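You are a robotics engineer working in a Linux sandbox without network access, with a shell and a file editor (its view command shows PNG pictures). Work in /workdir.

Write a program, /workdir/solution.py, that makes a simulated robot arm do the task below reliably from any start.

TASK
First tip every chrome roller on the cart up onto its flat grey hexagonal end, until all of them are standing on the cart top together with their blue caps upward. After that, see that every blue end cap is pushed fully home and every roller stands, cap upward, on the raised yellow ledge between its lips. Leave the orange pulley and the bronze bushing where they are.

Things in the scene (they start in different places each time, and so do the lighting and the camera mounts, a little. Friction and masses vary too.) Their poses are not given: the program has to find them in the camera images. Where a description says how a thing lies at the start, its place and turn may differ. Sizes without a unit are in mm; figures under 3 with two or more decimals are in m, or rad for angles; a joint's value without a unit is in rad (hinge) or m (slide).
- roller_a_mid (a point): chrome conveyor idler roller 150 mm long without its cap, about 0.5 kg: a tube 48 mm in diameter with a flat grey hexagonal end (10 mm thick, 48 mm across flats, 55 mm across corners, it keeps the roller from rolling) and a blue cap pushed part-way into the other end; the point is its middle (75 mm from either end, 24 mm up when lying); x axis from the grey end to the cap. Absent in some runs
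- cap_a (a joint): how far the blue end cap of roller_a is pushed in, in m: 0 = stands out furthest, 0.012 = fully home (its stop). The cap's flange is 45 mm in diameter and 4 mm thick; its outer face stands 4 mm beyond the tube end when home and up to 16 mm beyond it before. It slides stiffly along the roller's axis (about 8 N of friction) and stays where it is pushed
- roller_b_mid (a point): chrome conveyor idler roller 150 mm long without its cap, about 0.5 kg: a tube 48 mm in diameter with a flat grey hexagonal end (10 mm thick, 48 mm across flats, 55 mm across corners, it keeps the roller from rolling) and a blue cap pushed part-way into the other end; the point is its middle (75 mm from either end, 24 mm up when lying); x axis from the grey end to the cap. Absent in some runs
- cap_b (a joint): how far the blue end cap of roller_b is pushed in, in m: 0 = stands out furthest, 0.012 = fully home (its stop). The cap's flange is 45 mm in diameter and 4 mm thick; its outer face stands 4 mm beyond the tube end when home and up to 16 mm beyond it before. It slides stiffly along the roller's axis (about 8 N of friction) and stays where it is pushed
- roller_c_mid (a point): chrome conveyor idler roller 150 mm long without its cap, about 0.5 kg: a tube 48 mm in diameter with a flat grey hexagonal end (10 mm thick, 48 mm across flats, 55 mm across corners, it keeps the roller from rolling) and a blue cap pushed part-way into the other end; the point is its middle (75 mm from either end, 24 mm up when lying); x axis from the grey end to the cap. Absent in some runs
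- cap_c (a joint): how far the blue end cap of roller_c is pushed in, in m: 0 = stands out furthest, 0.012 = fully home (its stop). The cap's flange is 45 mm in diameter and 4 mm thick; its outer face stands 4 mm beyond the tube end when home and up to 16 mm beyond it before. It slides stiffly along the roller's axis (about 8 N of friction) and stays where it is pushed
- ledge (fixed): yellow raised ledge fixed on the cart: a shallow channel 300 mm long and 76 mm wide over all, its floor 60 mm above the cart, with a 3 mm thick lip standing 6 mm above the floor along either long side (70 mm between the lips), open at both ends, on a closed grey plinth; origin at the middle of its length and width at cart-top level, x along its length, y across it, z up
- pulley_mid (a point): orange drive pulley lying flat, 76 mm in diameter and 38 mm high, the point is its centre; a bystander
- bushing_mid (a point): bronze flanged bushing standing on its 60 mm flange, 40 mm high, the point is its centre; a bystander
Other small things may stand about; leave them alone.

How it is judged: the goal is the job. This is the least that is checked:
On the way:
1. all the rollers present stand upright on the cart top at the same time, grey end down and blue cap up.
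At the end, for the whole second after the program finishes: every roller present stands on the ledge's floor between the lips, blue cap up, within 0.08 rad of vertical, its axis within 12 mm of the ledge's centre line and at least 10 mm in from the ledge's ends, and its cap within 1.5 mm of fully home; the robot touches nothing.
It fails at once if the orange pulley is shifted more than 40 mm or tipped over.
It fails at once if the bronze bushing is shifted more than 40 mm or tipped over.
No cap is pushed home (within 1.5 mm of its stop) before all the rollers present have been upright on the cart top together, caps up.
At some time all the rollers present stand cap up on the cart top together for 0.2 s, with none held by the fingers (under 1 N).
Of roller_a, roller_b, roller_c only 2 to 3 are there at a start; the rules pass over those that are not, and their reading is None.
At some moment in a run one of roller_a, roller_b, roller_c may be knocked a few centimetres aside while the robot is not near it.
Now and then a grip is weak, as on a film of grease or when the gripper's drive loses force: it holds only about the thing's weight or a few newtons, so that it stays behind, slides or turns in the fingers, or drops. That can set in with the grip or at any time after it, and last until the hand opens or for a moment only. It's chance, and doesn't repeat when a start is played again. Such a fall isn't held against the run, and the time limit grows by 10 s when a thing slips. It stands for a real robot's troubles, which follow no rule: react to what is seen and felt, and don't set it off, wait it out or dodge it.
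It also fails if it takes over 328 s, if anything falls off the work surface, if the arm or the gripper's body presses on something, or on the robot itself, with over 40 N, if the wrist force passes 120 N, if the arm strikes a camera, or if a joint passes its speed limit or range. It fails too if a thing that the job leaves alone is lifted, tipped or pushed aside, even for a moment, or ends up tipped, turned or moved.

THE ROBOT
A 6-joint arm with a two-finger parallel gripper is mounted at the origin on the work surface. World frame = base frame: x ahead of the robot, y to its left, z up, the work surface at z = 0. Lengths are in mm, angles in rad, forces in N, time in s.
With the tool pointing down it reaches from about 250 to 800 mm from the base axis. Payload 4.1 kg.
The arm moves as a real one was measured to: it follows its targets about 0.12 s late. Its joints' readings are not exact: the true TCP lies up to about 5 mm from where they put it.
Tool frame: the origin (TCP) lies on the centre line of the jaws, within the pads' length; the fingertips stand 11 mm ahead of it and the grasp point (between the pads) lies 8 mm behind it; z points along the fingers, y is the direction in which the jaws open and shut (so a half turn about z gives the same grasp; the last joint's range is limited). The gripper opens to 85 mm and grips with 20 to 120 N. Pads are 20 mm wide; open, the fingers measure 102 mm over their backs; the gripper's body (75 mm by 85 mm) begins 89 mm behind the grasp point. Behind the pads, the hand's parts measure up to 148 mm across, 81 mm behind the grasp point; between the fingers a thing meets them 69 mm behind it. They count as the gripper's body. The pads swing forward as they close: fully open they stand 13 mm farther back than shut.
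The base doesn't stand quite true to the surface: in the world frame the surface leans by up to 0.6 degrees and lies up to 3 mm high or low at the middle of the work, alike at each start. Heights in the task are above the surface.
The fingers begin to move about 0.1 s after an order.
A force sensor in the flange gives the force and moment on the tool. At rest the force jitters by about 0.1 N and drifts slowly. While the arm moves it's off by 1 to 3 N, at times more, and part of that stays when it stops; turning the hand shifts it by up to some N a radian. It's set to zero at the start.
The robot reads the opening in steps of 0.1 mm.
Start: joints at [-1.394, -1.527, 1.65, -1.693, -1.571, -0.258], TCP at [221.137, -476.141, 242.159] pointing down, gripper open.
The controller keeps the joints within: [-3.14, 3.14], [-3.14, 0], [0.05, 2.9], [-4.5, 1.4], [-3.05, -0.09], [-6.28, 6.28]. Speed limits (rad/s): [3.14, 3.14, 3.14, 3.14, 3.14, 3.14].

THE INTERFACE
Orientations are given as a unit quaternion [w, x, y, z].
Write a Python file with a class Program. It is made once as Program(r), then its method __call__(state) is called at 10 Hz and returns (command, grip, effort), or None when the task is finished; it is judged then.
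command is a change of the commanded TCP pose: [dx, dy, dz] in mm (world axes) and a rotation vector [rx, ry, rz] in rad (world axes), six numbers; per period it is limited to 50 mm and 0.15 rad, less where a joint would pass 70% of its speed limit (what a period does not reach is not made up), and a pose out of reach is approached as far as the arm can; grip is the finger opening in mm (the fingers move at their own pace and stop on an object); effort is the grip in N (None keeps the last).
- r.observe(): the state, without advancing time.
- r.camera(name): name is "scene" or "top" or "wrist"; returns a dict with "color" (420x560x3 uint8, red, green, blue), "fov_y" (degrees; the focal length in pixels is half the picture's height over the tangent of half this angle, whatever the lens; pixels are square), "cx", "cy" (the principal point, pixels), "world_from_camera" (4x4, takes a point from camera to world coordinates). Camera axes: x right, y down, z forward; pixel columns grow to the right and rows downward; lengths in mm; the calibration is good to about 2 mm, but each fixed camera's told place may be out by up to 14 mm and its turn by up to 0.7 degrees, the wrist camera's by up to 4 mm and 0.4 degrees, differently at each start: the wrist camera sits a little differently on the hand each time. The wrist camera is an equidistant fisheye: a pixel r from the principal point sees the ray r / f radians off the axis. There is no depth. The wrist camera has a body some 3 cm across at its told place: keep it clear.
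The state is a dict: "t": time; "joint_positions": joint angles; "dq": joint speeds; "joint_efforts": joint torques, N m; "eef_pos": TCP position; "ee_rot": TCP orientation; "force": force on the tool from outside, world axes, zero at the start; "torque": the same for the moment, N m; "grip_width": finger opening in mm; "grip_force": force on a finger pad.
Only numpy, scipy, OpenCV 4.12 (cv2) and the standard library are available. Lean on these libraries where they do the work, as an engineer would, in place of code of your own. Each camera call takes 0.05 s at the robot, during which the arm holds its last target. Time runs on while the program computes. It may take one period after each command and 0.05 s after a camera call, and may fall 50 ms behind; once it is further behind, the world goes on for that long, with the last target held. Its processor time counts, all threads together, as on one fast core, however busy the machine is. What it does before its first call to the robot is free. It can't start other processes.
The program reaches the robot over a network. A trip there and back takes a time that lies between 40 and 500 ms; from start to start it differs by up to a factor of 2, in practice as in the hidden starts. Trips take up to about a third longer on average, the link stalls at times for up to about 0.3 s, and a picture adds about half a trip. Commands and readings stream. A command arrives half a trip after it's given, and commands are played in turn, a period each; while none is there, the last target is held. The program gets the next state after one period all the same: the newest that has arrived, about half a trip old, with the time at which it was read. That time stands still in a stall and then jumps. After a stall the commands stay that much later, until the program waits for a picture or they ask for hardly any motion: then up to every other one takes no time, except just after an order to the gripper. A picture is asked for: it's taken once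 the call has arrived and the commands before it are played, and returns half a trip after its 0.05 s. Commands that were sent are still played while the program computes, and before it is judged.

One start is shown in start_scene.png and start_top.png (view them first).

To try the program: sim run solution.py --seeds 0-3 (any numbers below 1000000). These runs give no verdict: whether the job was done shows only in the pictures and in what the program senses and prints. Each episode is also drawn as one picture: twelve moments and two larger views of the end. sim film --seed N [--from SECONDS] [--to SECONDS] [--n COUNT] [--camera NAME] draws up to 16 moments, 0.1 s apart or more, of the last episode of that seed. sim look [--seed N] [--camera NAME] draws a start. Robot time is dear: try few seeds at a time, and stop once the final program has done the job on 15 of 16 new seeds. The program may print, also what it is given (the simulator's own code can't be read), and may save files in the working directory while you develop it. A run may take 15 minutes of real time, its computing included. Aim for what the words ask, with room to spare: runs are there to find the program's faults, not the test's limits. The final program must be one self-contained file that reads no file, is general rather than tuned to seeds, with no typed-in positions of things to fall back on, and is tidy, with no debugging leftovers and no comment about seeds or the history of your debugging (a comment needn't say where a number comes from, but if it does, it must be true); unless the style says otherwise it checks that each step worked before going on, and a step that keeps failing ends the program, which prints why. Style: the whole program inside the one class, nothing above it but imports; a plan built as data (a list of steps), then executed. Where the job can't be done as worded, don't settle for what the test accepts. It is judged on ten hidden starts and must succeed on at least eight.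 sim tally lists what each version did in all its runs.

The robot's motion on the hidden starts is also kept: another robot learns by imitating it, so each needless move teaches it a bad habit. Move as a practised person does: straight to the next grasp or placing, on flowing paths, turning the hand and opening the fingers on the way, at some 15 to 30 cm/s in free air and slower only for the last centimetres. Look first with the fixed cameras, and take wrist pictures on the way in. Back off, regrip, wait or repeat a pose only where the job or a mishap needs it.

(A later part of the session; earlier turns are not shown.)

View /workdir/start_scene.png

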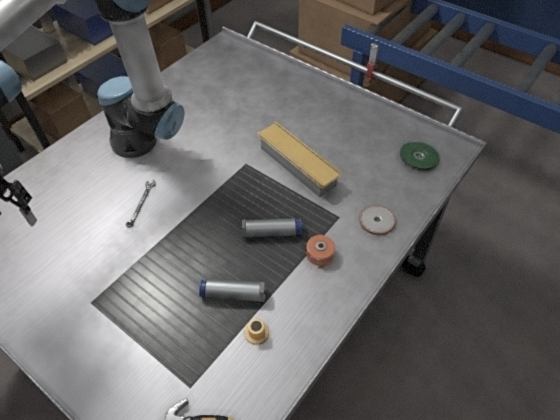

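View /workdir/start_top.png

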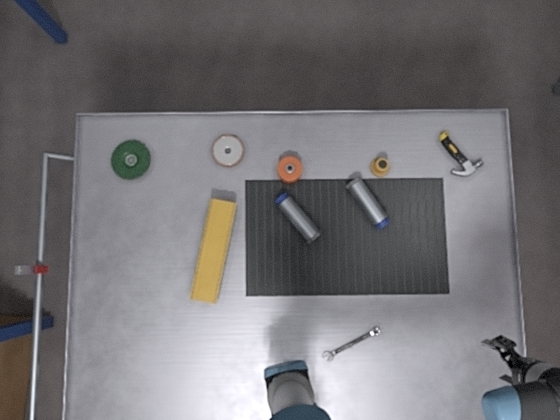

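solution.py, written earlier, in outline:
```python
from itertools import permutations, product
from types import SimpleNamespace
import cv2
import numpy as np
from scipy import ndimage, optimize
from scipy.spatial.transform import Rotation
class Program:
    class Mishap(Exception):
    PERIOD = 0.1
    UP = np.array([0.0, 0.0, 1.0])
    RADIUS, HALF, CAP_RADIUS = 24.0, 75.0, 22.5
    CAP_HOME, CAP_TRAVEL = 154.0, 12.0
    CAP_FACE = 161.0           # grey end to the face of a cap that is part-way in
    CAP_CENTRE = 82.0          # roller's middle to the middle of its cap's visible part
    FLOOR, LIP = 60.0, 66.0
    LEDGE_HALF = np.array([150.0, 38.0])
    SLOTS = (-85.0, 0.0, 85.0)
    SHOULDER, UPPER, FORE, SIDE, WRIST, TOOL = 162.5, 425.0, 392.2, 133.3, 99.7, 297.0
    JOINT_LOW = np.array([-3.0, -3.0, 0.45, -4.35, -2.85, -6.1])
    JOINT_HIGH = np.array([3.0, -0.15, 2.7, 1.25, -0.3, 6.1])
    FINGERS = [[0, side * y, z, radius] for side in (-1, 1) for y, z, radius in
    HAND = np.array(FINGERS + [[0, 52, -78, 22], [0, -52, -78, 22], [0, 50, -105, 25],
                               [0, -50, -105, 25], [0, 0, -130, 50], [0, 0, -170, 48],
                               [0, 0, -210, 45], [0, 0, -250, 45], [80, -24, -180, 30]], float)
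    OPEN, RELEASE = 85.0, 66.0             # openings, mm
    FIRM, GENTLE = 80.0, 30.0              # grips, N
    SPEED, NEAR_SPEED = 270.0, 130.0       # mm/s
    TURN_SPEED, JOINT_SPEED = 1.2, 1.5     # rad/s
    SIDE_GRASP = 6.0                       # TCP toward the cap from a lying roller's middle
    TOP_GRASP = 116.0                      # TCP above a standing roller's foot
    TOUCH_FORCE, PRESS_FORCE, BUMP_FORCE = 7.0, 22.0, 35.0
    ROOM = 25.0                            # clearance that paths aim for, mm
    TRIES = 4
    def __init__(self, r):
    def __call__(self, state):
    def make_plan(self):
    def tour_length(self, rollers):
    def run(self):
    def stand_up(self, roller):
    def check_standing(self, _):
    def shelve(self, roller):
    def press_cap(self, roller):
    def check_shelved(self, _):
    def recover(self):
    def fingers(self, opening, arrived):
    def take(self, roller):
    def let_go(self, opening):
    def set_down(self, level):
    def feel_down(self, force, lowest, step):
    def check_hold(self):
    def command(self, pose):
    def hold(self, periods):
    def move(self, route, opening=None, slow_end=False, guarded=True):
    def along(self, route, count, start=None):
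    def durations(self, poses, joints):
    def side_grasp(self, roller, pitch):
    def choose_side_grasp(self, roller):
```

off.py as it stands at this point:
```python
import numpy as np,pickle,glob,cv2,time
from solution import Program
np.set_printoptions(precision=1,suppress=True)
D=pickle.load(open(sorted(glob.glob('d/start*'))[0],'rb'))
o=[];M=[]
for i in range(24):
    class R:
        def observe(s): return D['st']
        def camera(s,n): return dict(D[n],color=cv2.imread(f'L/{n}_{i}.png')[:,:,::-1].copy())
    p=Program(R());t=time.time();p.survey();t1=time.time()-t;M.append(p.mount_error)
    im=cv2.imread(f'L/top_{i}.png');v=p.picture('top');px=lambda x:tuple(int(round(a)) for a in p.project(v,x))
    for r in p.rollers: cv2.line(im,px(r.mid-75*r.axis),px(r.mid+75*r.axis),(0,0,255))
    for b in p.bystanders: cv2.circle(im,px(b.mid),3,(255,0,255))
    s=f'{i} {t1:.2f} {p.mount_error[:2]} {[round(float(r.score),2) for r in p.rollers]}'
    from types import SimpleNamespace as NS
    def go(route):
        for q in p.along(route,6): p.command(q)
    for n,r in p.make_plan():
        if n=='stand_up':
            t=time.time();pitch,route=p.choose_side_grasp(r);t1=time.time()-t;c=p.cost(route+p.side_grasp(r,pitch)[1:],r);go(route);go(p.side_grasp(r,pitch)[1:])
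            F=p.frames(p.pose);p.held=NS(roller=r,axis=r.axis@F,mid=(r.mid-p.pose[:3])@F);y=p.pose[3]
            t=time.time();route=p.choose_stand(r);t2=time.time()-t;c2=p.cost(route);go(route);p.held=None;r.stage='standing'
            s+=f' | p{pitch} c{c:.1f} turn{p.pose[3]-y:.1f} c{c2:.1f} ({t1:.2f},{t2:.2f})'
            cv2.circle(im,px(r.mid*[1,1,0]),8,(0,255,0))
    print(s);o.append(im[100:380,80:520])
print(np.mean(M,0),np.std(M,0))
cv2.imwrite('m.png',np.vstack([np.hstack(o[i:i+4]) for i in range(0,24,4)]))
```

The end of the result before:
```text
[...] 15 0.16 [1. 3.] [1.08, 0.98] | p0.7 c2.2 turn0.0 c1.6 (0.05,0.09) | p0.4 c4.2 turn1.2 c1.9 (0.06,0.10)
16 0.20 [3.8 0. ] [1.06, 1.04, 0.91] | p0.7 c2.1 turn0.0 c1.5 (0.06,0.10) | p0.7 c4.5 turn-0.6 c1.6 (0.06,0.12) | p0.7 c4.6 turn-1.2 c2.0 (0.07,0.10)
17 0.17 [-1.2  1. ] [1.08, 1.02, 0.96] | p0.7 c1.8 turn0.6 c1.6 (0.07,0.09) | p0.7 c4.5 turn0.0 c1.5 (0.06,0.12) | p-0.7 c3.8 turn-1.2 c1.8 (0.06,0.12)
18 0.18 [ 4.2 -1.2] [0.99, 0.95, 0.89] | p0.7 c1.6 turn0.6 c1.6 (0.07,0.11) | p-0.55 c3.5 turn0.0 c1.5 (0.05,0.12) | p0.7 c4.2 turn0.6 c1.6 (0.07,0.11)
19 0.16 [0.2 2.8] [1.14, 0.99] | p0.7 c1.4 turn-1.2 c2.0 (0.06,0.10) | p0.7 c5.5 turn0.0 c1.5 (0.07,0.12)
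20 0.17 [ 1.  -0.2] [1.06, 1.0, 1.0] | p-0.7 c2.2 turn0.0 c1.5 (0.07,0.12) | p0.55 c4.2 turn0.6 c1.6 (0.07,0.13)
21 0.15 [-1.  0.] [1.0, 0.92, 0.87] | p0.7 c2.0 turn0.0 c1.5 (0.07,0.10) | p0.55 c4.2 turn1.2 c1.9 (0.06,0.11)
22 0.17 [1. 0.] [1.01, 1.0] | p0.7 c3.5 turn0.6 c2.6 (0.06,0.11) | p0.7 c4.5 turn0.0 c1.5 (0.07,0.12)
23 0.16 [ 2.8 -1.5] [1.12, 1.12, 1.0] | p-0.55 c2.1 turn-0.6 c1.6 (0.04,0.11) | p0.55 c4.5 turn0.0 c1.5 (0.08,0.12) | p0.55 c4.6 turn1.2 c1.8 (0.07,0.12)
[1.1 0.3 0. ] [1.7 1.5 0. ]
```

View /workdir/m.png

```bash
cd /workdir; cat solution.py tail.py > dev.py; sim run dev.py --seeds 0-1
```

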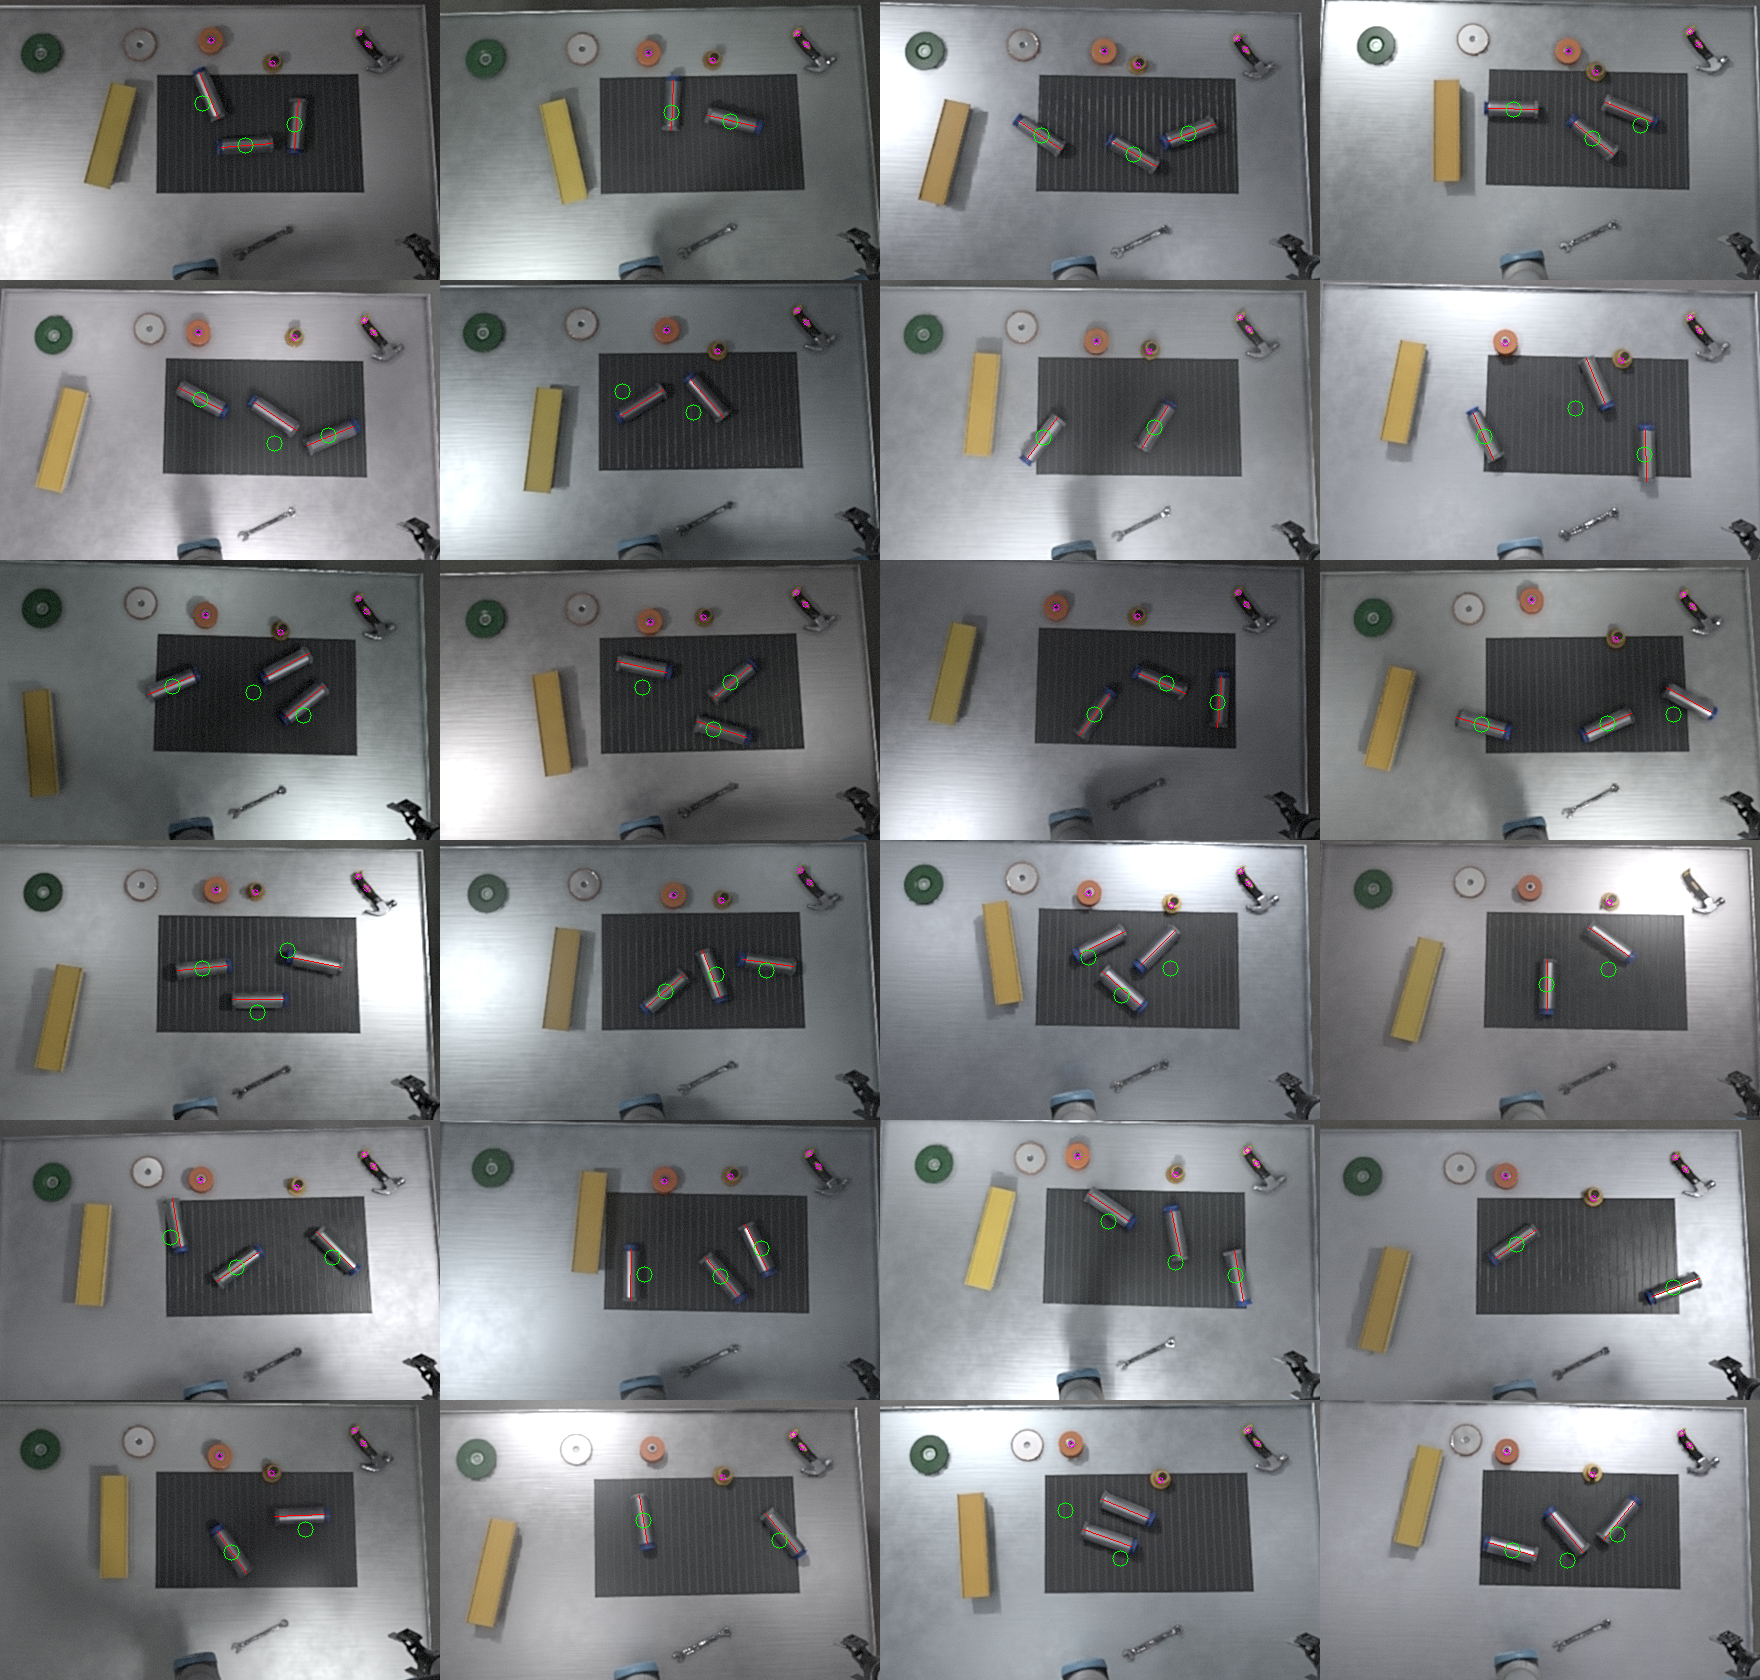

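```text
seed 0: ran (60.17 s, 0.05 s of it while the program computed)
  peaks (forces smoothed over 0.04 s; joint_speed as a share of its limit): {'wrist_N': 33.79, 'joint_speed': 0.47}
  printed:
    0.0 mount [ 2.8 -0.8  0. ] ledge [542.8 276.6  66. ] [(array([659.5, -10.9,  24. ]), np.float32(1.1)), (array([ 568.7, -267.2,   24. ]), np.float32(1.05)), (array([ 507.8, -117.6,   24. ]), np.float32(0.97))]
    0.0 cpu 0.29
    2.1 sight lying [ 565.2 -270.6   24. ] [-3.5 -3.3  0. ] 6.8 [-7.  40.1]
    7.0 feel 7.0 from 90.0 to 81.1 in 0.9s [ -9.1 -10.    9.5] [ 565.2 -270.6] [ 63.3 -49.9]
    8.9 sight lying [ 503.5 -124.    24. ] [-0.9 -3.   0. ] 3.8 [ 93.5 -14.3]
    14.1 feel 7.0 from 90.0 to 76.1 in 1.3s [-15.6  -7.8  23.2] [ 503.5 -124. ] [59.6 49.9]
    16.9 sight lying [645.4 -12.3  24. ] [-10.1   3.4   0. ] 13.3 [ 23.5 -14.3]
    22.1 feel 7.0 from 90.0 to 78.8 in 1.1s [-4.3 -2.6 10.5] [625.4 -12.3] [-47.3  58.5]
    24.9 sight standing [622.1 -13.9  75. ] [-3.3 -1.6  0. ] 3.7 [-17.3   0. ]
    28.9 ledge [0.8 3.4 0. ] 0.75 held [ 0.  0. 41.] [   0.    0. -100.]
    30.6 feel 7.0 from 185.0 to 178.8 in 0.8s [-11.8  -4.9  17. ] [456.7 296.8] [-13.7   0. ]
    34.4 feel 22.0 from 245.0 to 227.8 in 2.0s [-12.7  -3.8  35. ] [456.7 296.8] [-13.7   0. ]
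    36.7 sight standing [ 504.4 -125.6   75. ] [ 0.9 -1.6  0. ] 1.9 [-30.4   0. ]
    40.7 ledge [-0.1 -0.5  0. ] 0.00 held [ 0.  0. 41.] [   0.    0. -100.]
    41.9 feel 7.0 from 185.0 to 183.4 in 0.4s [-14.5  -5.1  24.4] [539.1 276.2] [-13.7   0. ]
    45.5 feel 22.0 from 245.0 to 227.9 in 2.1s [-12.8  -3.4  32.2] [539.1 276.2] [-13.7   0. ]
    48.2 sight standing [ 563.3 -273.4   75. ] [-1.9 -2.8  0. ] 3.4 [-26.7   0. ]
    52.9 ledge [-0.1 -0.5  0. ] 0.00 held [ 0.  0. 41.] [   0.    0. -100.]
    54.2 feel 7.0 from 185.0 to 181.4 in 0.5s [-12.6  -4.4  17.3] [621.6 255.6] [-13.7   0. ]
    57.8 feel 22.0 from 245.0 to 228.1 in 2.0s [-11.5  -3.   28.1] [621.6 255.6] [-13.7   0. ]
    Done: 3 rollers stand on the ledge with their caps home.
    log 5408
seed 1: ran (48.85 s)
  peaks (forces smoothed over 0.04 s; joint_speed as a share of its limit): {'wrist_N': 33.34, 'joint_speed': 0.44}
  printed:
    0.0 mount [2.2 3.2 0. ] ledge [483.4 267.2  66. ] [(array([ 563.6, -232.4,   24. ]), np.float32(0.99)), (array([614.8, -54.4,  24. ]), np.float32(0.97))]
    0.0 cpu 0.26
    2.8 sight lying [ 576.3 -253.2   24. ] [ 12.7 -20.8   0. ] 24.4 [74.  40.1]
    7.3 feel 7.0 from 90.0 to 83.8 in 0.8s [-7.4 15.5 11.8] [ 576.3 -253.2] [ 74.  -49.9]
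    9.8 sight lying [623.4 -76.1  24. ] [-4.1 -0.9  0. ] 4.2 [ -4.  -14.3]
    12.0 s, stand_up: the roller slipped out of the fingers
    18.5 sight lying [623.6 -75.1  24. ] [-1.6  4.   0. ] 8.2 [ -2.  -14.3]
    23.4 feel 7.0 from 90.0 to 78.2 in 1.1s [-10.    5.4  21.6] [603.6 -75.1] [29.4 58.5]
    25.8 sight standing [603.4 -76.1  75. ] [-0.2 -1.1  0. ] 1.1 [-0.6  0. ]
    29.7 ledge [-1.1  4.9  0. ] -0.50 held [ 0.  0. 41.] [   0.    0. -100.]
    31.2 feel 7.0 from 185.0 to 178.5 in 0.7s [-6.5  5.1 30.6] [410.1 231.8] [12.9  0. ]
    34.7 feel 22.0 from 245.0 to 227.1 in 1.9s [-3.   6.5 33.6] [410.1 231.8] [12.9  0. ]
    37.3 sight standing [ 573.2 -256.8   75. ] [ 0.6 -2.4  0. ] 2.5 [-16.   0.]
    41.7 ledge [0. 0. 0.] 0.00 held [ 0.  0. 41.] [   0.    0. -100.]
    42.9 feel 7.0 from 185.0 to 182.8 in 0.4s [-4.6  5.2 21.3] [493.  250.8] [12.9  0. ]
    46.5 feel 22.0 from 245.0 to 227.5 in 2.0s [-2.8  7.  34.9] [493.  250.8] [12.9  0. ]
    Done: 2 rollers stand on the ledge with their caps home.
    log 2666
seed 0 drawn, picture: /workdir/pics/film_4_0.png
seed 1 drawn, picture: /workdir/pics/film_4_1.png
2 run
```

View /workdir/pics/film_4_0.png

```bash
cd /workdir; cat > vw.py <<'E'
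import sys,pickle,cv2,numpy as np
from solution import Program
o=[]
for k in sys.argv[1:]:
    log,pics=pickle.load(open(f'd/run_{k}.pkl','rb'))
    for t,n,c,pose,me,rs,held,ledge in pics[2:]:
        class R:
            def observe(s): return log[0][0]
            def camera(s,n): return c
        p=Program(R());p.pose=pose;p.mount_error=me;v=p.picture(n);im=c['color'][:,:,::-1].copy()
        def dots(P,col):
            for x in p.project(v,P): cv2.circle(im,(int(round(x[0])),int(round(x[1]))),1,col,-1)
        for st,m,a in rs:
            s=p.unit(np.cross(a,v.origin-m))
            for sg in(-1,1): dots(m+sg*24*s+np.linspace(-75,75,7)[:,None]*a,(0,0,255))
        cv2.putText(im,f'{k} {t:.1f}',(5,20),0,.7,(0,255,0),2);o.append(im)
o+=[o[0]*0]*(-len(o)%4)
cv2.imwrite('m.png',np.vstack([np.hstack(o[i:i+4]) for i in range(0,len(o),4)]))
E
cat > lg.py <<'E'
import sys,pickle,numpy as np
np.set_printoptions(precision=1,suppress=True)
log,_=pickle.load(open(f'd/run_{sys.argv[1]}.pkl','rb'))
for st,p,g,e,h in log:
    if float(sys.argv[2])<=st['t']<=float(sys.argv[3]): print('%.2f'%st['t'],'cz %.1f z %.1f'%(p[2],st['eef_pos'][2]),st['force'],st['torque']*10,'g',g,e,'%.1f %.1f'%(st['grip_width'],st['grip_force']))
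E
python3 vw.py 5408; python3 lg.py 5408 2.8 8; echo; python3 lg.py 5408 29.5 35; echo; python3 lg.py 2666 10.8 12.2
cat > t2.py <<'E'
exec(open('off.py').read().split('o=[]')[0])
for i in range(24):
    class R:
        def observe(s): return D['st']
        def camera(s,n): return dict(D[n],color=cv2.imread(f'L/{n}_{i}.png')[:,:,::-1].copy())
    p=Program(R());p.survey();v=p.picture('top')
    print(i,[(b.centre.astype(int).tolist(),int(b.area),round(float(v.blue[int(b.centre[1]+.5),int(b.centre[0]+.5)]),2),[int(x) for x in p.footprint(v,b,24)[1:3]]) for b in p.caps(v) if b.centre[0]>100])
E
python3 t2.py
```

View /workdir/m.png

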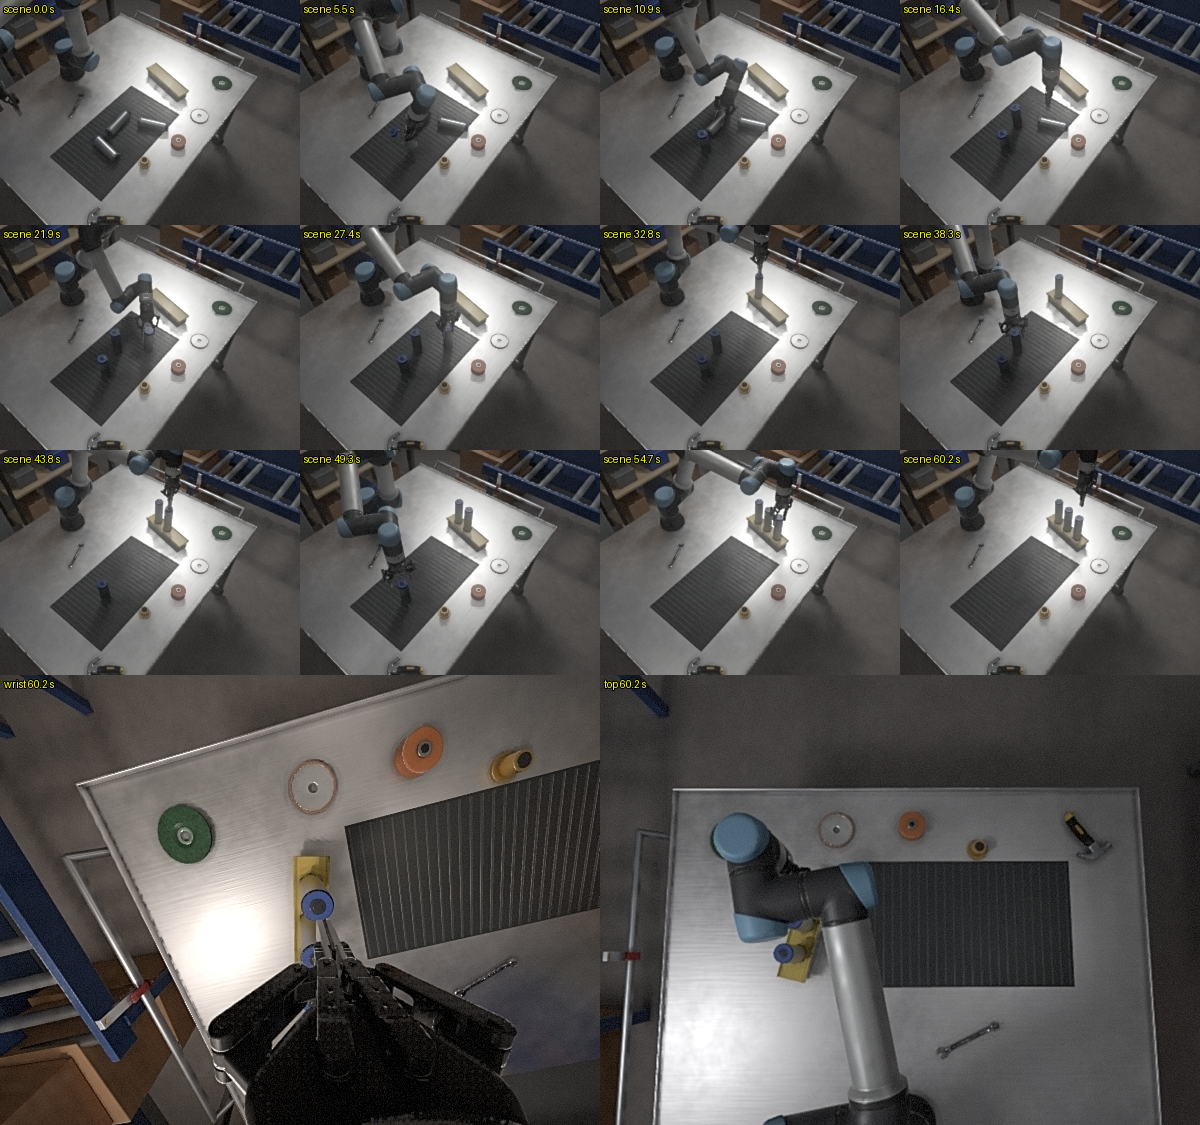

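```text
2.83 cz 46.2 z 77.4 [-6.5 -2.9 -4.2] [-0.1 13.  -0.3] g 85.0 80.0 85.0 0.0
2.92 cz 36.4 z 65.2 [-5.  -3.3 -5.2] [-0.2 13.3 -0.2] g 85.0 80.0 85.0 0.0
3.02 cz 28.9 z 53.6 [-6.2 -4.  -4.1] [-0.2 13.3 -0.4] g 85.0 80.0 85.0 0.0
3.12 cz 25.2 z 43.0 [-6.3 -3.3 -5.7] [-0.2 13.8 -0.3] g 85.0 80.0 85.0 0.0
3.23 cz 24.0 z 34.1 [-6.4 -3.9 -4.2] [ 0.1 13.5 -0.2] g 85.0 80.0 85.0 0.0
3.33 cz 24.0 z 28.1 [-6.2 -3.5 -5.3] [-0.  13.8 -0.1] g 20.0 80.0 85.0 0.0
3.43 cz 24.0 z 25.1 [-7.  -3.1 -5. ] [-0.1 13.9 -0.1] g 20.0 80.0 85.0 0.0
3.52 cz 24.0 z 24.2 [-6.8 -2.6 -5. ] [ 0.1 13.7 -0.1] g 20.0 80.0 79.1 0.0
3.62 cz 24.0 z 24.0 [-7.1 -2.7 -4.9] [-0.  13.6 -0.2] g 20.0 80.0 64.2 0.0
3.73 cz 26.9 z 24.1 [-8.  -5.1 -3.5] [-1.4 13.5 -1.3] g 20.0 80.0 47.8 1.1
3.83 cz 34.0 z 24.9 [-6.1 -3.6  1.3] [-1.1 -0.1 -0.2] g 20.0 80.0 42.4 82.0
3.92 cz 45.6 z 25.2 [ -7.2  -2.8 -10.4] [ 0.8 22.9 -0.2] g 20.0 80.0 42.4 81.5
4.03 cz 56.4 z 28.7 [ -6.8  -1.9 -11. ] [ 1.1 24.7  0.1] g 20.0 80.0 42.4 81.6
4.12 cz 64.4 z 36.9 [ -6.6  -4.2 -10.9] [ 0.7 24.2 -0.3] g 20.0 80.0 42.4 81.6
4.23 cz 69.4 z 48.1 [-7.1 -4.2 -9.6] [ 0.2 23.  -0.1] g 20.0 80.0 42.4 81.6
4.33 cz 73.9 z 56.7 [-8.9 -3.  -9.9] [-0.3 22.7  0.2] g 20.0 80.0 42.4 81.6
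4.42 cz 78.9 z 63.8 [-8.5 -3.2 -9.4] [-1.4 20.8  0.2] g 20.0 80.0 42.4 81.6
4.53 cz 84.1 z 69.4 [-8.4 -3.1 -9.6] [-2.6 18.8  0.2] g 20.0 80.0 42.4 81.7
4.62 cz 89.4 z 73.8 [-8.8 -5.2 -8.8] [-3.6 16.8  0.3] g 20.0 80.0 42.4 81.7
4.72 cz 94.8 z 78.8 [-9.8 -4.9 -8.4] [-3.9 14.3  0.6] g 20.0 80.0 42.4 81.8
4.83 cz 100.1 z 84.2 [-9.9 -5.6 -8.3] [-4.2 11.1  0.8] g 20.0 80.0 42.4 81.8
4.92 cz 105.1 z 89.6 [-10.2  -5.8  -6.6] [-3.9  8.2  0.8] g 20.0 80.0 42.4 81.8
5.03 cz 109.1 z 95.0 [-10.5  -7.2  -6.1] [-3.5  5.4  1.1] g 20.0 80.0 42.4 81.8
5.12 cz 111.4 z 100.2 [-12.4  -7.9  -6.2] [-2.5  2.5  1.2] g 20.0 80.0 42.4 81.8
5.22 cz 112.0 z 104.9 [-9.9 -9.  -4.4] [-0.7 -0.   1.4] g 20.0 80.0 42.4 81.8
5.33 cz 111.6 z 108.3 [-11.5  -8.6  -5.2] [ 0.9 -2.   1.3] g 20.0 80.0 42.4 81.8
5.43 cz 110.7 z 110.2 [-10.9 -10.1  -3.3] [ 2.7 -4.3  1.5] g 20.0 80.0 42.4 81.9
5.53 cz 109.9 z 110.5 [-10.5 -10.5  -2.3] [ 5.6 -5.8  1.5] g 20.0 80.0 42.4 81.9
5.63 cz 107.1 z 110.0 [-11.4  -9.9  -1.7] [ 8.3 -7.1  1.4] g 20.0 80.0 42.4 81.9
5.73 cz 102.5 z 109.1 [ -9.4 -11.3   0.9] [10.5 -7.6  1.2] g 20.0 80.0 42.4 81.9
5.83 cz 96.2 z 107.4 [ -9.3 -11.2  -0.6] [13.3 -8.4  1.1] g 20.0 80.0 42.4 82.0
5.93 cz 92.0 z 104.0 [ -8.6 -10.4   0.7] [15.6 -8.5  0.8] g 20.0 80.0 42.4 82.0
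6.03 cz 90.0 z 98.8 [ -9.  -10.8   0.2] [17.9 -8.7  0.6] g 20.0 80.0 42.4 82.0
6.13 cz 89.3 z 93.8 [ -9.9 -11.6  -0.1] [18.8 -8.7  0.7] g 20.0 30.0 42.4 82.0
6.22 cz 87.8 z 90.8 [ -9.4 -12.3   0. ] [18.8 -8.3  0.8] g 20.0 30.0 42.4 82.0
6.33 cz 86.3 z 89.2 [ -9.4 -11.4   0.9] [19.  -8.3  0.4] g 20.0 30.0 42.4 82.0
6.42 cz 84.8 z 88.1 [-10.4 -11.3   0.5] [18.9 -6.6 -1.1] g 20.0 30.0 42.4 81.3
6.53 cz 83.3 z 86.7 [ -9.4 -11.8   0.6] [18.6 -8.3  0.7] g 20.0 30.0 42.4 81.3
6.62 cz 81.8 z 85.2 [ -9.7 -11.3   1. ] [18.6 -8.2  0.4] g 20.0 30.0 42.4 81.3
6.72 cz 80.3 z 83.7 [ -8.7 -11.1   0.8] [18.8 -8.2  0.7] g 20.0 30.0 42.4 81.3
6.83 cz 78.8 z 82.2 [ -9.2 -11.2   0.6] [18.6 -8.1  0.4] g 20.0 30.0 42.4 81.3
6.92 cz 81.4 z 81.1 [-10.6  -9.3   9.2] [ 4.   2.1 -2.9] g 20.0 30.0 42.4 81.8
7.03 cz 81.4 z 80.3 [ -9.1 -10.    9.5] [ 2.7  0.1 -0.7] g 85.0 30.0 42.4 80.1
7.26 cz 81.4 z 80.6 [ -9.3 -11.2   0.8] [18.  -7.8  0.6] g 85.0 30.0 42.4 77.9
7.36 cz 81.4 z 80.8 [ -8.6 -10.7   4.7] [ 9.6 -3.4  0.3] g 85.0 30.0 49.7 0.0
7.46 cz 83.3 z 81.4 [ -9.  -11.4   5.8] [ 7.7 -2.8  0.8] g 85.0 30.0 64.6 0.0
7.55 cz 88.7 z 81.5 [ -8.8 -11.5   5.7] [ 7.8 -2.7  0.8] g 85.0 30.0 78.4 0.0
7.65 cz 99.1 z 82.3 [ -9.1 -12.1   5.2] [ 7.8 -2.6  0.9] g 85.0 30.0 85.0 0.0
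7.76 cz 110.6 z 86.1 [ -9.5 -11.8   5.4] [ 7.7 -2.8  0.6] g 85.0 30.0 85.0 0.0
7.86 cz 119.2 z 93.7 [ -8.1 -12.2   6.4] [ 7.5 -2.9  1.3] g 85.0 30.0 85.0 0.0
7.95 cz 122.0 z 102.6 [ -9.5 -11.7   6.1] [ 7.5 -2.9  1.1] g 85.0 30.0 85.0 0.0

29.59 cz 185.8 z 194.5 [-8.9 -1.5 -5. ] [-0.4  2.5  0.6] g 20.0 80.0 44.9 82.2
29.68 cz 185.0 z 190.9 [-7.7 -1.5 -5.4] [-0.2  1.9  0.5] g 20.0 80.0 44.9 82.2
29.78 cz 183.5 z 187.4 [-8.5 -0.6 -4.4] [0.2 2.4 0.7] g 20.0 30.0 44.9 82.2
29.88 cz 182.0 z 185.4 [-8.1 -1.4 -4.8] [-0.   2.4  0.6] g 20.0 30.0 44.9 82.2
29.98 cz 180.5 z 184.1 [-7.4 -1.3 -4.4] [-0.2  2.3  0.6] g 20.0 30.0 44.9 82.2
30.08 cz 179.0 z 182.7 [-7.6 -2.2 -4.6] [-0.5  2.3  0.5] g 20.0 30.0 44.9 82.2
30.15 cz 177.5 z 181.7 [-8.1 -1.9 -4.1] [-0.3  2.3  0.6] g 20.0 30.0 44.9 82.2
30.15 cz 177.2 z 181.7 [-8.1 -1.9 -4.1] [-0.3  2.3  0.6] g 20.0 30.0 44.9 82.2
30.38 cz 175.7 z 178.9 [-8.1 -2.1 -1.4] [-1.6  4.4  0.7] g 20.0 30.0 44.9 82.3
30.48 cz 179.1 z 178.8 [-9.9 -3.8  9.4] [-6.1 10.9  0.8] g 20.0 30.0 44.9 83.0
30.58 cz 179.1 z 178.6 [-11.8  -4.9  17. ] [-8.5 16.1  0.8] g 66.0 30.0 44.9 83.9
30.68 cz 179.1 z 178.5 [-14.5  -6.   29.5] [-13.1  24.4   0.5] g 66.0 30.0 44.9 85.3
30.79 cz 179.1 z 178.7 [-9.8 -2.3  8.9] [-1.2  9.1  0.7] g 66.0 30.0 44.9 83.3
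30.88 cz 179.1 z 178.8 [-8.4 -2.2 -3.5] [-0.8  3.3  0.5] g 66.0 30.0 47.4 13.8
30.99 cz 181.5 z 179.0 [-8.  -2.2  0.7] [-0.5  2.5  0.7] g 66.0 30.0 63.4 0.0
31.09 cz 188.8 z 179.1 [-7.9 -2.3 -0. ] [-0.7  2.4  0.6] g 66.0 30.0 66.0 0.0
31.18 cz 203.5 z 179.1 [-8.1 -2.2  0.4] [-0.5  2.4  0.5] g 66.0 30.0 66.0 0.0
31.28 cz 220.6 z 179.8 [-7.5 -1.7 -0.4] [-0.6  2.1  0.5] g 66.0 30.0 66.0 0.0
31.38 cz 235.2 z 183.3 [-8.  -1.4 -1.2] [-0.4  2.4  0.6] g 66.0 30.0 66.0 0.0
31.49 cz 242.6 z 193.0 [-8.8 -2.1 -0.4] [-0.5  2.5  0.6] g 66.0 30.0 66.0 0.0
31.59 cz 245.0 z 207.4 [-8.5 -2.2 -0.6] [-0.6  2.8  0.5] g 66.0 30.0 66.0 0.0
31.68 cz 245.0 z 221.8 [-7.7 -1.1 -0.5] [-0.5  2.5  0.5] g 0.0 80.0 66.0 0.0
31.78 cz 245.0 z 234.6 [-7.1 -1.4  0.2] [-0.5  2.3  0.7] g 0.0 80.0 66.0 0.0
31.82 cz 245.0 z 237.6 [-7.2 -1.6  0.7] [-0.5  2.4  0.5] g 0.0 80.0 66.0 0.0
31.82 cz 245.0 z 237.6 [-7.2 -1.6  0.7] [-0.5  2.4  0.5] g 0.0 80.0 66.0 0.0
32.08 cz 245.0 z 244.9 [-7.6 -1.6 -0.6] [-0.4  2.4  0.5] g 0.0 80.0 48.8 0.0
32.19 cz 245.0 z 245.0 [-8.  -1.7 -0.3] [-0.5  2.4  0.4] g 0.0 80.0 32.6 0.0
32.28 cz 245.0 z 245.0 [-7.6 -1.7 -0.4] [-0.5  2.4  0.6] g 0.0 80.0 18.8 0.0
32.39 cz 243.8 z 245.0 [-7.8 -1.6 -0.1] [-0.3  2.5  0.5] g 0.0 80.0 2.6 0.0
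32.48 cz 242.6 z 245.0 [-7.9 -1.7 -0.4] [-0.4  2.4  0.5] g 0.0 80.0 0.0 0.0
32.59 cz 241.4 z 244.6 [-7.9 -2.5 -0. ] [-0.6  2.5  0.5] g 0.0 80.0 0.0 0.0
32.69 cz 240.2 z 243.5 [-8.3 -2.   0.5] [-0.6  2.4  0.6] g 0.0 80.0 0.0 0.0
32.78 cz 239.0 z 242.5 [-8.4 -2.1  0.9] [-0.5  2.6  0.7] g 0.0 80.0 0.0 0.0
32.89 cz 237.8 z 241.2 [-8.6 -2.   0.5] [-0.5  2.8  0.7] g 0.0 80.0 0.0 0.0
32.98 cz 236.6 z 240.1 [-8.5 -1.9  0.7] [-0.3  2.6  0.5] g 0.0 80.0 0.0 0.0
33.08 cz 235.4 z 238.9 [-7.9 -1.7  0.7] [-0.3  2.5  0.6] g 0.0 80.0 0.0 0.0
33.18 cz 234.2 z 237.7 [-7.5 -1.5  0.8] [-0.4  2.4  0.5] g 0.0 80.0 0.0 0.0
33.28 cz 233.1 z 236.7 [-8.7 -1.7  8. ] [-1.3  5.2  0.7] g 0.0 80.0 0.0 3.9
33.39 cz 232.2 z 235.8 [-9.2 -1.6  8.5] [-1.5  5.8  0.5] g 0.0 80.0 0.0 4.0
33.48 cz 231.2 z 234.8 [-9.1 -1.5  7.9] [-1.4  5.9  0.7] g 0.0 80.0 0.0 4.0
33.59 cz 230.1 z 233.7 [-9.  -2.   7.7] [-1.5  6.1  0.6] g 0.0 80.0 0.0 3.9
33.69 cz 229.1 z 232.7 [-9.2 -1.8  7.5] [-1.4  6.   0.6] g 0.0 80.0 0.0 4.0
33.78 cz 228.2 z 231.8 [-9.1 -2.1  7.7] [-1.3  6.   0.5] g 0.0 80.0 0.0 4.0
33.88 cz 227.1 z 230.7 [-9.2 -2.6  8.4] [-1.5  6.   0.7] g 0.0 80.0 0.0 4.0
33.99 cz 226.0 z 229.6 [-9.  -2.8  7.8] [-1.5  6.   0.5] g 0.0 80.0 0.0 3.9
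34.09 cz 225.0 z 228.6 [-8.9 -2.1  8.2] [-1.2  5.9  0.5] g 0.0 80.0 0.0 4.0
34.18 cz 224.4 z 228.0 [-10.3  -2.2  17.1] [-2.1  9.4  0.6] g 0.0 80.0 0.0 8.5
34.28 cz 228.1 z 227.8 [-11.8  -3.   27.4] [-3.9 14.6  0.6] g 0.0 80.0 0.0 13.5
34.39 cz 231.0 z 227.7 [-12.7  -3.8  35. ] [-5.1 18.2  0.6] g 0.0 80.0 0.0 17.6
34.48 cz 239.6 z 228.0 [-10.1  -2.8  15.8] [-2.7 10.2  0.7] g 0.0 80.0 0.0 7.9
34.58 cz 255.8 z 228.8 [-7.7 -2.1 -0.4] [-0.5  2.2  0.6] g 85.0 80.0 0.0 0.0
34.68 cz 273.3 z 233.0 [-8.  -1.8  0.1] [-0.3  2.5  0.6] g 85.0 80.0 0.0 0.0
34.79 cz 285.9 z 244.1 [-7.2 -1.1 -0.8] [-0.2  2.4  0.5] g 85.0 80.0 3.6 0.0
34.88 cz 289.1 z 258.2 [-8.2 -0.  -0.1] [-0.2  2.5  0.6] g 85.0 80.0 17.2 0.0
34.99 cz 286.5 z 275.0 [-8.2 -1.2 -1. ] [0.6 2.5 0.7] g 85.0 80.0 33.4 0.0

10.89 cz 24.0 z 33.9 [ 4.1  6.3 -4.3] [ 0.5 -9.4  0.9] g 85.0 30.0 85.0 0.0
10.98 cz 24.0 z 28.4 [ 4.2  6.  -3.5] [ 0.3 -9.3  0.8] g 20.0 80.0 85.0 0.0
11.08 cz 24.0 z 25.3 [ 3.7  6.3 -3.2] [ 0.3 -9.2  0.8] g 20.0 80.0 85.0 0.0
11.19 cz 24.0 z 24.2 [ 4.2  6.1 -3.9] [ 0.4 -9.3  0.9] g 20.0 80.0 79.1 0.0
11.29 cz 24.0 z 24.0 [ 4.5  5.5 -4. ] [ 0.3 -9.1  0.8] g 20.0 80.0 64.2 0.0
11.38 cz 24.0 z 24.0 [ 4.5  5.6 -3.8] [ 0.2 -9.2  0.8] g 20.0 80.0 50.3 0.0
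11.48 cz 26.9 z 24.9 [6.4 5.8 5.9] [ 3.6  0.8 -0.8] g 20.0 80.0 42.6 82.8
11.58 cz 34.0 z 24.9 [ 6.1  5.7 -0.3] [ 1.1 -8.3 -0.7] g 20.0 80.0 42.6 82.3
11.69 cz 46.0 z 25.5 [ 3.6  5.2 -6.4] [ -0.5 -10.9   1.2] g 20.0 80.0 46.7 17.3
11.79 cz 58.0 z 29.9 [ 4.1  5.8 -5.7] [ -0.2 -10.3   0.9] g 20.0 80.0 46.7 15.0
11.89 cz 67.6 z 38.8 [4.5 7.  0.8] [ 1.1 -2.2  0.5] g 20.0 80.0 44.8 17.8
11.99 cz 70.3 z 51.1 [ 5.2  6.2 20.1] [ 6.2 26.2 -1.1] g 20.0 80.0 33.5 20.7
12.09 cz 78.5 z 61.6 [ 4.   6.5 -3.5] [ 0.9 -6.3  0.8] g 20.0 80.0 20.1 0.0
12.19 cz 94.9 z 68.3 [ 2.6  7.4 -2.2] [ 1.2 -5.5  1. ] g 85.0 80.0 20.0 0.0
0 [([278, 170], 59, 0.3, [37, 14]), ([298, 246], 94, 0.28, [44, 18]), ([373, 251], 101, 0.28, [47, 17])]
1 [([313, 177], 78, 0.31, [42, 15]), ([398, 226], 119, 0.33, [47, 23])]
2 [([217, 219], 62, 0.3, [35, 16]), ([309, 239], 95, 0.28, [43, 21]), ([364, 241], 129, 0.32, [45, 25])]
3 [([245, 207], 50, 0.27, [33, 11]), ([331, 220], 112, 0.28, [45, 23]), ([414, 221], 98, 0.31, [44, 21])]
4 [([331, 220], 94, 0.28, [43, 20]), ([304, 231], 102, 0.28, [45, 21]), ([435, 244], 110, 0.3, [46, 22])]
5 [([328, 197], 101, 0.28, [47, 22]), ([258, 237], 101, 0.28, [46, 20])]
6 [([369, 223], 86, 0.26, [43, 18]), ([225, 280], 68, 0.25, [35, 16])]
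7 [([366, 225], 111, 0.29, [48, 21]), ([232, 230], 57, 0.28, [34, 14]), ([405, 246], 110, 0.29, [44, 20])]
8 [([508, 1], 497, 0.25, [416, 16]), ([276, 214], 100, 0.28, [45, 21]), ([342, 217], 119, 0.28, [48, 24]), ([363, 258], 119, 0.3, [47, 23])]
9 [([392, 203], 98, 0.28, [44, 21]), ([308, 211], 123, 0.32, [47, 25]), ([388, 277], 95, 0.3, [42, 21])]
10 [([335, 211], 107, 0.28, [47, 22]), ([421, 213], 117, 0.29, [47, 21]), ([310, 231], 118, 0.29, [46, 24])]
11 [([137, 7], 2715, 0.01, [1401, 148]), ([473, 253], 65, 0.26, [40, 15]), ([267, 271], 120, 0.35, [46, 23]), ([343, 274], 115, 0.31, [48, 21])]
12 [([368, 216], 121, 0.32, [46, 25]), ([309, 225], 92, 0.3, [44, 17]), ([365, 258], 85, 0.28, [41, 17])]
13 [([380, 219], 138, 0.28, [45, 26]), ([360, 259], 93, 0.27, [46, 18]), ([284, 269], 91, 0.26, [43, 18])]
14 [([277, 215], 125, 0.32, [47, 25]), ([338, 226], 133, 0.31, [46, 25]), ([342, 266], 99, 0.28, [45, 20])]
15 [([390, 217], 93, 0.25, [43, 20]), ([306, 272], 106, 0.29, [44, 20])]
16 [([339, 230], 88, 0.29, [44, 19]), ([260, 229], 114, 0.3, [46, 23]), ([434, 249], 75, 0.29, [42, 16])]
17 [([270, 226], 107, 0.28, [44, 20]), ([408, 252], 113, 0.26, [48, 21]), ([380, 277], 103, 0.28, [44, 21])]
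18 [([370, 187], 111, 0.33, [47, 22]), ([330, 202], 108, 0.35, [47, 22]), ([443, 283], 94, 0.31, [43, 19])]
19 [([253, 239], 100, 0.27, [42, 22]), ([409, 276], 117, 0.26, [40, 25])]
20 [([406, 214], 95, 0.25, [45, 17]), ([295, 228], 125, 0.34, [47, 25])]
21 [([287, 246], 108, 0.27, [41, 23]), ([439, 254], 70, 0.28, [39, 15])]
22 [([350, 218], 117, 0.31, [49, 23]), ([333, 246], 106, 0.3, [48, 21])]
23 [([395, 199], 90, 0.27, [44, 20]), ([308, 211], 104, 0.3, [46, 21]), ([245, 241], 97, 0.26, [43, 21])]
```

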